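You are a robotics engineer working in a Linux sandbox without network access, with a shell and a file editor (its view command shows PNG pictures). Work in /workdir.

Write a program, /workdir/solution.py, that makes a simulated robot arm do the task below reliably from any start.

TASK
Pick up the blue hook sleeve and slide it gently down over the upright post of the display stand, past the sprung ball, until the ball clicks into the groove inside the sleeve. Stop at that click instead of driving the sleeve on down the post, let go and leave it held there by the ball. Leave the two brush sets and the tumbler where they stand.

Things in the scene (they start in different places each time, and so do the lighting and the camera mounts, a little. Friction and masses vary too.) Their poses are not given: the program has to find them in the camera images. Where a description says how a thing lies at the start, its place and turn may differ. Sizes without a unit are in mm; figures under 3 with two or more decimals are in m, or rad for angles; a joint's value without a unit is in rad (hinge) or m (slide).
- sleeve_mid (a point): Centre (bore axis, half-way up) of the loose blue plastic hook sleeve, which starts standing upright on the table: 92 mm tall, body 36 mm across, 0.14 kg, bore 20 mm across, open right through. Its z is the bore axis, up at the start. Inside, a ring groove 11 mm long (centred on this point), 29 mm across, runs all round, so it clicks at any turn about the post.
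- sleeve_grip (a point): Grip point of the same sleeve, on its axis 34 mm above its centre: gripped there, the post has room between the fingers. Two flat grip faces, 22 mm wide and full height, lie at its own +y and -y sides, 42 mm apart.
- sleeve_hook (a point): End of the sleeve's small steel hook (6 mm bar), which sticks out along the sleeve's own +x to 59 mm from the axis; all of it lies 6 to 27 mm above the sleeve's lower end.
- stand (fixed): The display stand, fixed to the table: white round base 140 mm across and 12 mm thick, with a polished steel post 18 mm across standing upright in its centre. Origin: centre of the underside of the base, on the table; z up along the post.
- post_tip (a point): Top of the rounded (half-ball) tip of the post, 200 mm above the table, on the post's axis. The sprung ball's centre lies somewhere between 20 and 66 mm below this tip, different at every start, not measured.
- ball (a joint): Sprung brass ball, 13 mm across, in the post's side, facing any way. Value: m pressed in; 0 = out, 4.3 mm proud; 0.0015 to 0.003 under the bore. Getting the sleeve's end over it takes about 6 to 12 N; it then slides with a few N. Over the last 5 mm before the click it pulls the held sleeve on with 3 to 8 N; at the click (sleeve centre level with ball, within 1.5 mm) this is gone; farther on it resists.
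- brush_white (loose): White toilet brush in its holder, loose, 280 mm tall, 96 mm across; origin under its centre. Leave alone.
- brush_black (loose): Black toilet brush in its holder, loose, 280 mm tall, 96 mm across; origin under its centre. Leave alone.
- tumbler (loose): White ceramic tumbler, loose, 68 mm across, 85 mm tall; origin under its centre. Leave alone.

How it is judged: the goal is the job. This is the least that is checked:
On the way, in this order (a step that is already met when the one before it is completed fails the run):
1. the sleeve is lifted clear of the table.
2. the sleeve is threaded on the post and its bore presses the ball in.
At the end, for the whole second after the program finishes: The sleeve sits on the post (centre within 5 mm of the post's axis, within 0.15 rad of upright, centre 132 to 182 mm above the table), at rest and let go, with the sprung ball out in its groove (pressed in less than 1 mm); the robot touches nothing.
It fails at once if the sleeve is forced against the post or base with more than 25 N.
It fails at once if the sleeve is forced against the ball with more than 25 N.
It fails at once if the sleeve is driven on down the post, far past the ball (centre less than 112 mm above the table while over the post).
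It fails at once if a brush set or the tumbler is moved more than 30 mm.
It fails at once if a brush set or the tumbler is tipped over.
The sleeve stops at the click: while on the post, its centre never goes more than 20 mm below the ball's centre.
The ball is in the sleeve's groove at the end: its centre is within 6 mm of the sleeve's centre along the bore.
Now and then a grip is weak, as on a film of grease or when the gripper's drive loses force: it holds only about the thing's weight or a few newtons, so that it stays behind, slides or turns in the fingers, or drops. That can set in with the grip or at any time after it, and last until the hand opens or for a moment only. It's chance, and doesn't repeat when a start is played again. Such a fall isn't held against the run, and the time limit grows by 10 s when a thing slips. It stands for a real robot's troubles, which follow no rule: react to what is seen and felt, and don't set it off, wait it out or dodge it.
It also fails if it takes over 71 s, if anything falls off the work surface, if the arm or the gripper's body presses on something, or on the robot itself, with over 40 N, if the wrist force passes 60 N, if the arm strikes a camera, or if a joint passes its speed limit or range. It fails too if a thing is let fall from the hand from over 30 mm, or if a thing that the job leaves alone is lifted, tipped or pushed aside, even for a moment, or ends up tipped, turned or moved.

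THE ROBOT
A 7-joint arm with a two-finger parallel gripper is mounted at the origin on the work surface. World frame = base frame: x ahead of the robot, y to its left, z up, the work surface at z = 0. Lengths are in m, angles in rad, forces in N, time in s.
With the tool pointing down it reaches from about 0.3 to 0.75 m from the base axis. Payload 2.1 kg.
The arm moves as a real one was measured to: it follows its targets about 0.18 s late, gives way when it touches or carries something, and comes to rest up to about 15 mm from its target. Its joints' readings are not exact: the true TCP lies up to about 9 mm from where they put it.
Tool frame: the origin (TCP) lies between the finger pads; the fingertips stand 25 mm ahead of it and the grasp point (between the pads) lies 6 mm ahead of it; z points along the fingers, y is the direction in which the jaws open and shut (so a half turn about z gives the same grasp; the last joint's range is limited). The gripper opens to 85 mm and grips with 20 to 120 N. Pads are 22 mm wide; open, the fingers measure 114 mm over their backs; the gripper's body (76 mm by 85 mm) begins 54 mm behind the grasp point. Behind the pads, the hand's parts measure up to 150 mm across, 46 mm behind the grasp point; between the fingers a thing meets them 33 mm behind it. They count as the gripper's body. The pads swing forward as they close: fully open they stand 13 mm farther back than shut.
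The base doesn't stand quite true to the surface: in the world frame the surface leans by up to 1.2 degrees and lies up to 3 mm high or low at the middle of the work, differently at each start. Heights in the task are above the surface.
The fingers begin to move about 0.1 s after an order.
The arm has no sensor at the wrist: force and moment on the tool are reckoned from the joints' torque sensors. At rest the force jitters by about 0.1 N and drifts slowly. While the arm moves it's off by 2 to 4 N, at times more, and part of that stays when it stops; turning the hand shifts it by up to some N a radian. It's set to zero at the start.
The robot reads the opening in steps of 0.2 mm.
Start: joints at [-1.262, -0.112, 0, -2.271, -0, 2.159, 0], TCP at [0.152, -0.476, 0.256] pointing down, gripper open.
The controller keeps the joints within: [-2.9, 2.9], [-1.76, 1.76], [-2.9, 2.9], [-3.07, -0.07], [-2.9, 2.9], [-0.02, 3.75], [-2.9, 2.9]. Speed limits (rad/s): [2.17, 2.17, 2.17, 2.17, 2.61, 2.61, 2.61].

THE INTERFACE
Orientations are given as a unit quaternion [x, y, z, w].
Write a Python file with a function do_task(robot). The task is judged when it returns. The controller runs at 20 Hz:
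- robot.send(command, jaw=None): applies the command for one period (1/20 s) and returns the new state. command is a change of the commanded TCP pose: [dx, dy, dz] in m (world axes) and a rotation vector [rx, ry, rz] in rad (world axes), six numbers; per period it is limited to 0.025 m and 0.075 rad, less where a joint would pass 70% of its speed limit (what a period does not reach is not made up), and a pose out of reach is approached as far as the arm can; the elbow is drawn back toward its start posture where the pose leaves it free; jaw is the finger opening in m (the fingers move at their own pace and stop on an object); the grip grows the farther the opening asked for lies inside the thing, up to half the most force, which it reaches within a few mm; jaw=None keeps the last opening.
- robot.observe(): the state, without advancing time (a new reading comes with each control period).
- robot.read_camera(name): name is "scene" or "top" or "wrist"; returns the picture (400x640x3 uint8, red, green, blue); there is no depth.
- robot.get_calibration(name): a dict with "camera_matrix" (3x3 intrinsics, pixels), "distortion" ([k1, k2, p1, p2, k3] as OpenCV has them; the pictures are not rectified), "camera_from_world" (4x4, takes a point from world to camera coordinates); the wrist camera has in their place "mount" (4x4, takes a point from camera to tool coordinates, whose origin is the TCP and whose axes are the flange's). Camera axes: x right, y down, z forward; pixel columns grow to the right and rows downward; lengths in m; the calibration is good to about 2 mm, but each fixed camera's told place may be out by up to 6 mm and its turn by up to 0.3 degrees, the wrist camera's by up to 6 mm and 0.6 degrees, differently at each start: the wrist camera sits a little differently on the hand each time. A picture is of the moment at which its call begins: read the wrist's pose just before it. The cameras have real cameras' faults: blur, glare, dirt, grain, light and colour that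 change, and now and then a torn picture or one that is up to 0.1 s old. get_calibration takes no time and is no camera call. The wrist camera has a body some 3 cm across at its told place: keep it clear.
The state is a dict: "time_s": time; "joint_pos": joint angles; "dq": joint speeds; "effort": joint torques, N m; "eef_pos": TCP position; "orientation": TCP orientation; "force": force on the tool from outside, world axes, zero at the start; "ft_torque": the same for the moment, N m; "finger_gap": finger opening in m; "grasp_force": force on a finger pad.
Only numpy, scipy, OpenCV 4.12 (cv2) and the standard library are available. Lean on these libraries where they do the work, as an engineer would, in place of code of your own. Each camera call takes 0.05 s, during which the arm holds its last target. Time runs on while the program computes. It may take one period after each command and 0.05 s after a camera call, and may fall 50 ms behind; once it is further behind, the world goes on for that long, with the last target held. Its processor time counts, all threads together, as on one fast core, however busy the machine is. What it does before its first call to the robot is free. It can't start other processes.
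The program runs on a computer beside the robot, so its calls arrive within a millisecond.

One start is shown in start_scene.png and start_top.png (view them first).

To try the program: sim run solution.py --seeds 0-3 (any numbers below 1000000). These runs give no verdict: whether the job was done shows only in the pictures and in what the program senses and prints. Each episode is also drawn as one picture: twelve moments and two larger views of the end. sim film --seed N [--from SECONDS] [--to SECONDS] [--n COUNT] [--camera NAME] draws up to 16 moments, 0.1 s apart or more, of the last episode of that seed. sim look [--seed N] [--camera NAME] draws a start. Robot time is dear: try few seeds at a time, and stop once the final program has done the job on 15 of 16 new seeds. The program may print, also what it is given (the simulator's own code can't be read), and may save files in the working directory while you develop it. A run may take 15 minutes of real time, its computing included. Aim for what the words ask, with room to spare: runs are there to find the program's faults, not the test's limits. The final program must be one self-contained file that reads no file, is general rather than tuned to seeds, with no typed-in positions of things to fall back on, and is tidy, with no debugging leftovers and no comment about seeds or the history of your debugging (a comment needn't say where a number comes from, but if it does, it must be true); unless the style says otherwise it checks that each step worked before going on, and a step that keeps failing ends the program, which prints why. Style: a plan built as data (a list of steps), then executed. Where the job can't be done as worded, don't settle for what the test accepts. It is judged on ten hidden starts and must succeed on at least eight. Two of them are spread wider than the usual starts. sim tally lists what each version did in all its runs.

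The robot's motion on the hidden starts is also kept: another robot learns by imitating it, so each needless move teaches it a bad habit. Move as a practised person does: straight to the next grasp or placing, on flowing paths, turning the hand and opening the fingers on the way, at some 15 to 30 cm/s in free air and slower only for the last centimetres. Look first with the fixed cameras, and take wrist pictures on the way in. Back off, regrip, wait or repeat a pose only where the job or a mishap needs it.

```bash
cd /workdir; ls -la; sim --help; nproc; python -V
```

View /workdir/start_scene.png

View /workdir/start_top.png

```text
total 740
drwxr-xr-x  3 agent agent   4096 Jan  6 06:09 .
drwxr-xr-x 23 root  root    4096 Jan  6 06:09 ..
drwxr-xr-x  2 agent agent   4096 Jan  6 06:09 pics
-rw-r--r--  1 agent agent 370363 Jan  1  1970 start_scene.png
-rw-r--r--  1 agent agent 370705 Jan  1  1970 start_top.png
usage: sim [-h] {run,look,film,tally} ...

positional arguments:
  {run,look,film,tally}

options:
  -h, --help            show this help message and exit
4
Python 3.13.15
```

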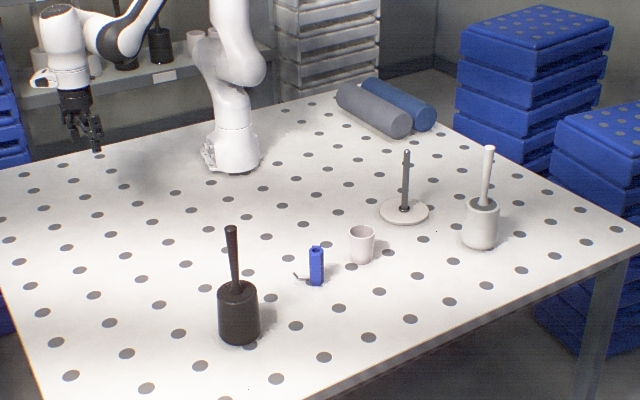

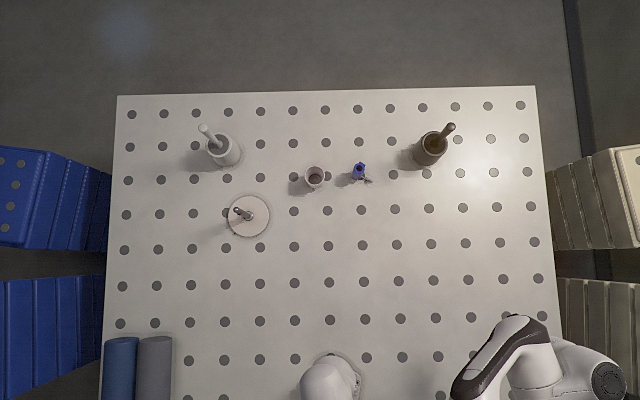

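```bash
cd /workdir; for c in run look film tally; do sim $c --help; done; ls pics; for s in 1 2 3; do sim look --seed $s; done; sim look --seed 1 --camera wrist
```

```text
usage: sim run [-h] [--seeds SEEDS] [--film] program

positional arguments:
  program

options:
  -h, --help     show this help message and exit
  --seeds SEEDS
  --film
usage: sim look [-h] [--seed SEED] [--camera CAMERA]

options:
  -h, --help       show this help message and exit
  --seed SEED
  --camera CAMERA
usage: sim film [-h] [--seed SEED] [--from START] [--to STOP] [--n N]
                [--camera CAMERA]

options:
  -h, --help       show this help message and exit
  --seed SEED
  --from START
  --to STOP
  --n N
  --camera CAMERA
usage: sim tally [-h] [program]

positional arguments:
  program

options:
  -h, --help  show this help message and exit
picture: /workdir/pics/look_1.png
picture: /workdir/pics/look_2.png
picture: /workdir/pics/look_3.png
picture: /workdir/pics/look_4.png
```

View /workdir/pics/look_1.png

View /workdir/pics/look_2.png

View /workdir/pics/look_4.png

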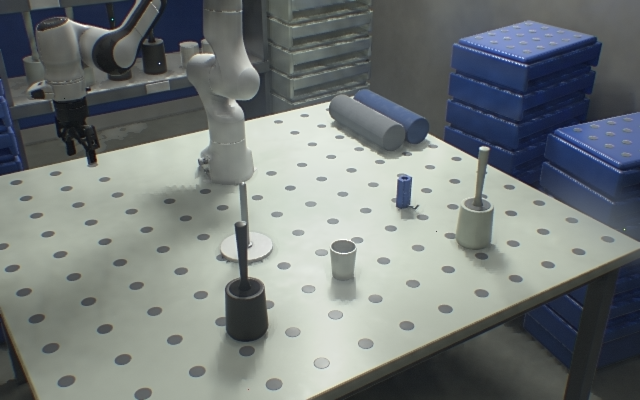

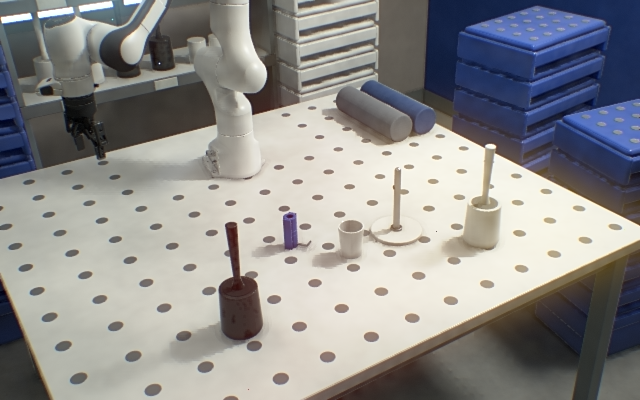

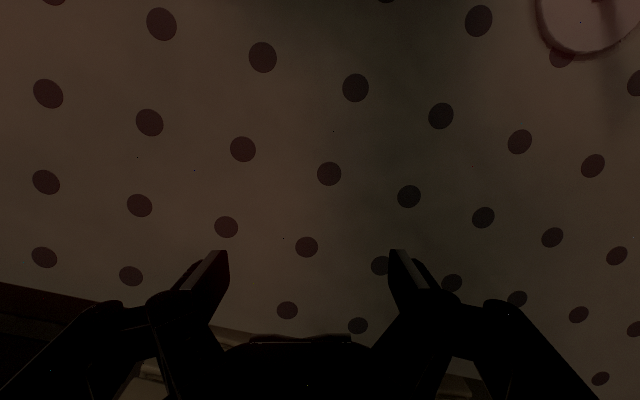

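```bash
cd /workdir; mkdir -p data; cat > cap.py <<'E'
import numpy as np, pickle, time, os
def do_task(robot):
    d={'state':robot.observe()}
    for n in ('scene','top','wrist'):
        d[n]=[robot.read_camera(n) for _ in range(3)]
        d['cal_'+n]=robot.get_calibration(n)
    np.set_printoptions(precision=4,suppress=True)
    k=len(os.listdir('/workdir/data'))
    if k<1:
        print(d['state'])
        for n in ('scene','top','wrist'): print(n,d['cal_'+n])
    pickle.dump(d,open('/workdir/data/s_%d.pkl'%time.time_ns(),'wb'))
E
time sim run cap.py --seeds 0-3; ls data pics
```

```text
seed 0: ran (1.75 s)
  peaks (forces smoothed over 0.04 s; joint_speed as a share of its limit): {'wrist_N': 0.06, 'joint_speed': 0.0}
seed 1: ran (1.75 s)
  peaks (forces smoothed over 0.04 s; joint_speed as a share of its limit): {'wrist_N': 0.05, 'joint_speed': 0.0}
seed 2: ran (1.75 s)
  peaks (forces smoothed over 0.04 s; joint_speed as a share of its limit): {'wrist_N': 0.06, 'joint_speed': 0.0}
seed 3: ran (1.75 s)
  peaks (forces smoothed over 0.04 s; joint_speed as a share of its limit): {'wrist_N': 0.06, 'joint_speed': 0.0}
  printed:
    {'time_s': 0.0, 'joint_pos': array([-1.2618, -0.1124, -0.    , -2.2699,  0.    ,  2.1591,  0.    ]), 'dq': array([ 0.0001,  0.0011, -0.0003, -0.0004,  0.0001, -0.0009, -0.0001]), 'effort': array([ -0.5546, -25.8506,  -0.725 ,  22.2649,   0.5798,   2.4122,
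             0.1307]), 'eef_pos': array([ 0.1522, -0.4767,  0.2571]), 'orientation': array([ 0.8075, -0.5899,  0.0007,  0.0005]), 'force': array([0., 0., 0.]), 'ft_torque': array([-0.0035, -0.0049, -0.0074]), 'grasp_force': 0.0, 'finger_gap': 0.085511}
    scene {'camera_matrix': array([[707.3,   0. , 329. ],
           [  0. , 707.3, 208.4],
           [  0. ,   0. ,   1. ]]), 'distortion': array([0.0956, 0.    , 0.    , 0.    , 0.    ]), 'camera_from_world': array([[ 0.535 ,  0.8448,  0.0095, -0.2942],
           [ 0.445 , -0.2722, -0.8532, -0.1468],
           [-0.7182,  0.4607, -0.5215,  2.2831],
           [ 0.    ,  0.    ,  0.    ,  1.    ]])}
    top {'camera_matrix': array([[383.9889,   0.    , 319.5   ],
           [  0.    , 383.9889, 199.5   ],
           [  0.    ,   0.    ,   1.    ]]), 'distortion': array([-0.,  0.,  0.,  0.,  0.]), 'camera_from_world': array([[ 0.0235, -0.9996, -0.0127,  0.0134],
           [-0.9911, -0.0216, -0.1317,  0.5456],
           [ 0.1314,  0.0157, -0.9912,  1.2339],
           [ 0.    ,  0.    ,  0.    ,  1.    ]])}
    wrist {'camera_matrix': array([[268.5133,   0.    , 319.5   ],
           [  0.    , 268.5133, 199.5   ],
           [  0.    ,   0.    ,   1.    ]]), 'distortion': array([0., 0., 0., 0., 0.]), 'mount': array([[-0.0011,  0.9599,  0.2803, -0.072 ],
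           [-1.    , -0.0016,  0.0017, -0.0026],
           [ 0.0021, -0.2803,  0.9599, -0.1189],
           [ 0.    ,  0.    ,  0.    ,  1.    ]])}
4 run
data:
s_1799215871060890506.pkl
s_1799215872476753581.pkl
s_1799215872925509025.pkl
s_1799215874587600997.pkl

pics:
look_1.png
look_2.png
look_3.png
look_4.png

real	0m19.590s
user	0m0.062s
sys	0m0.020s
```

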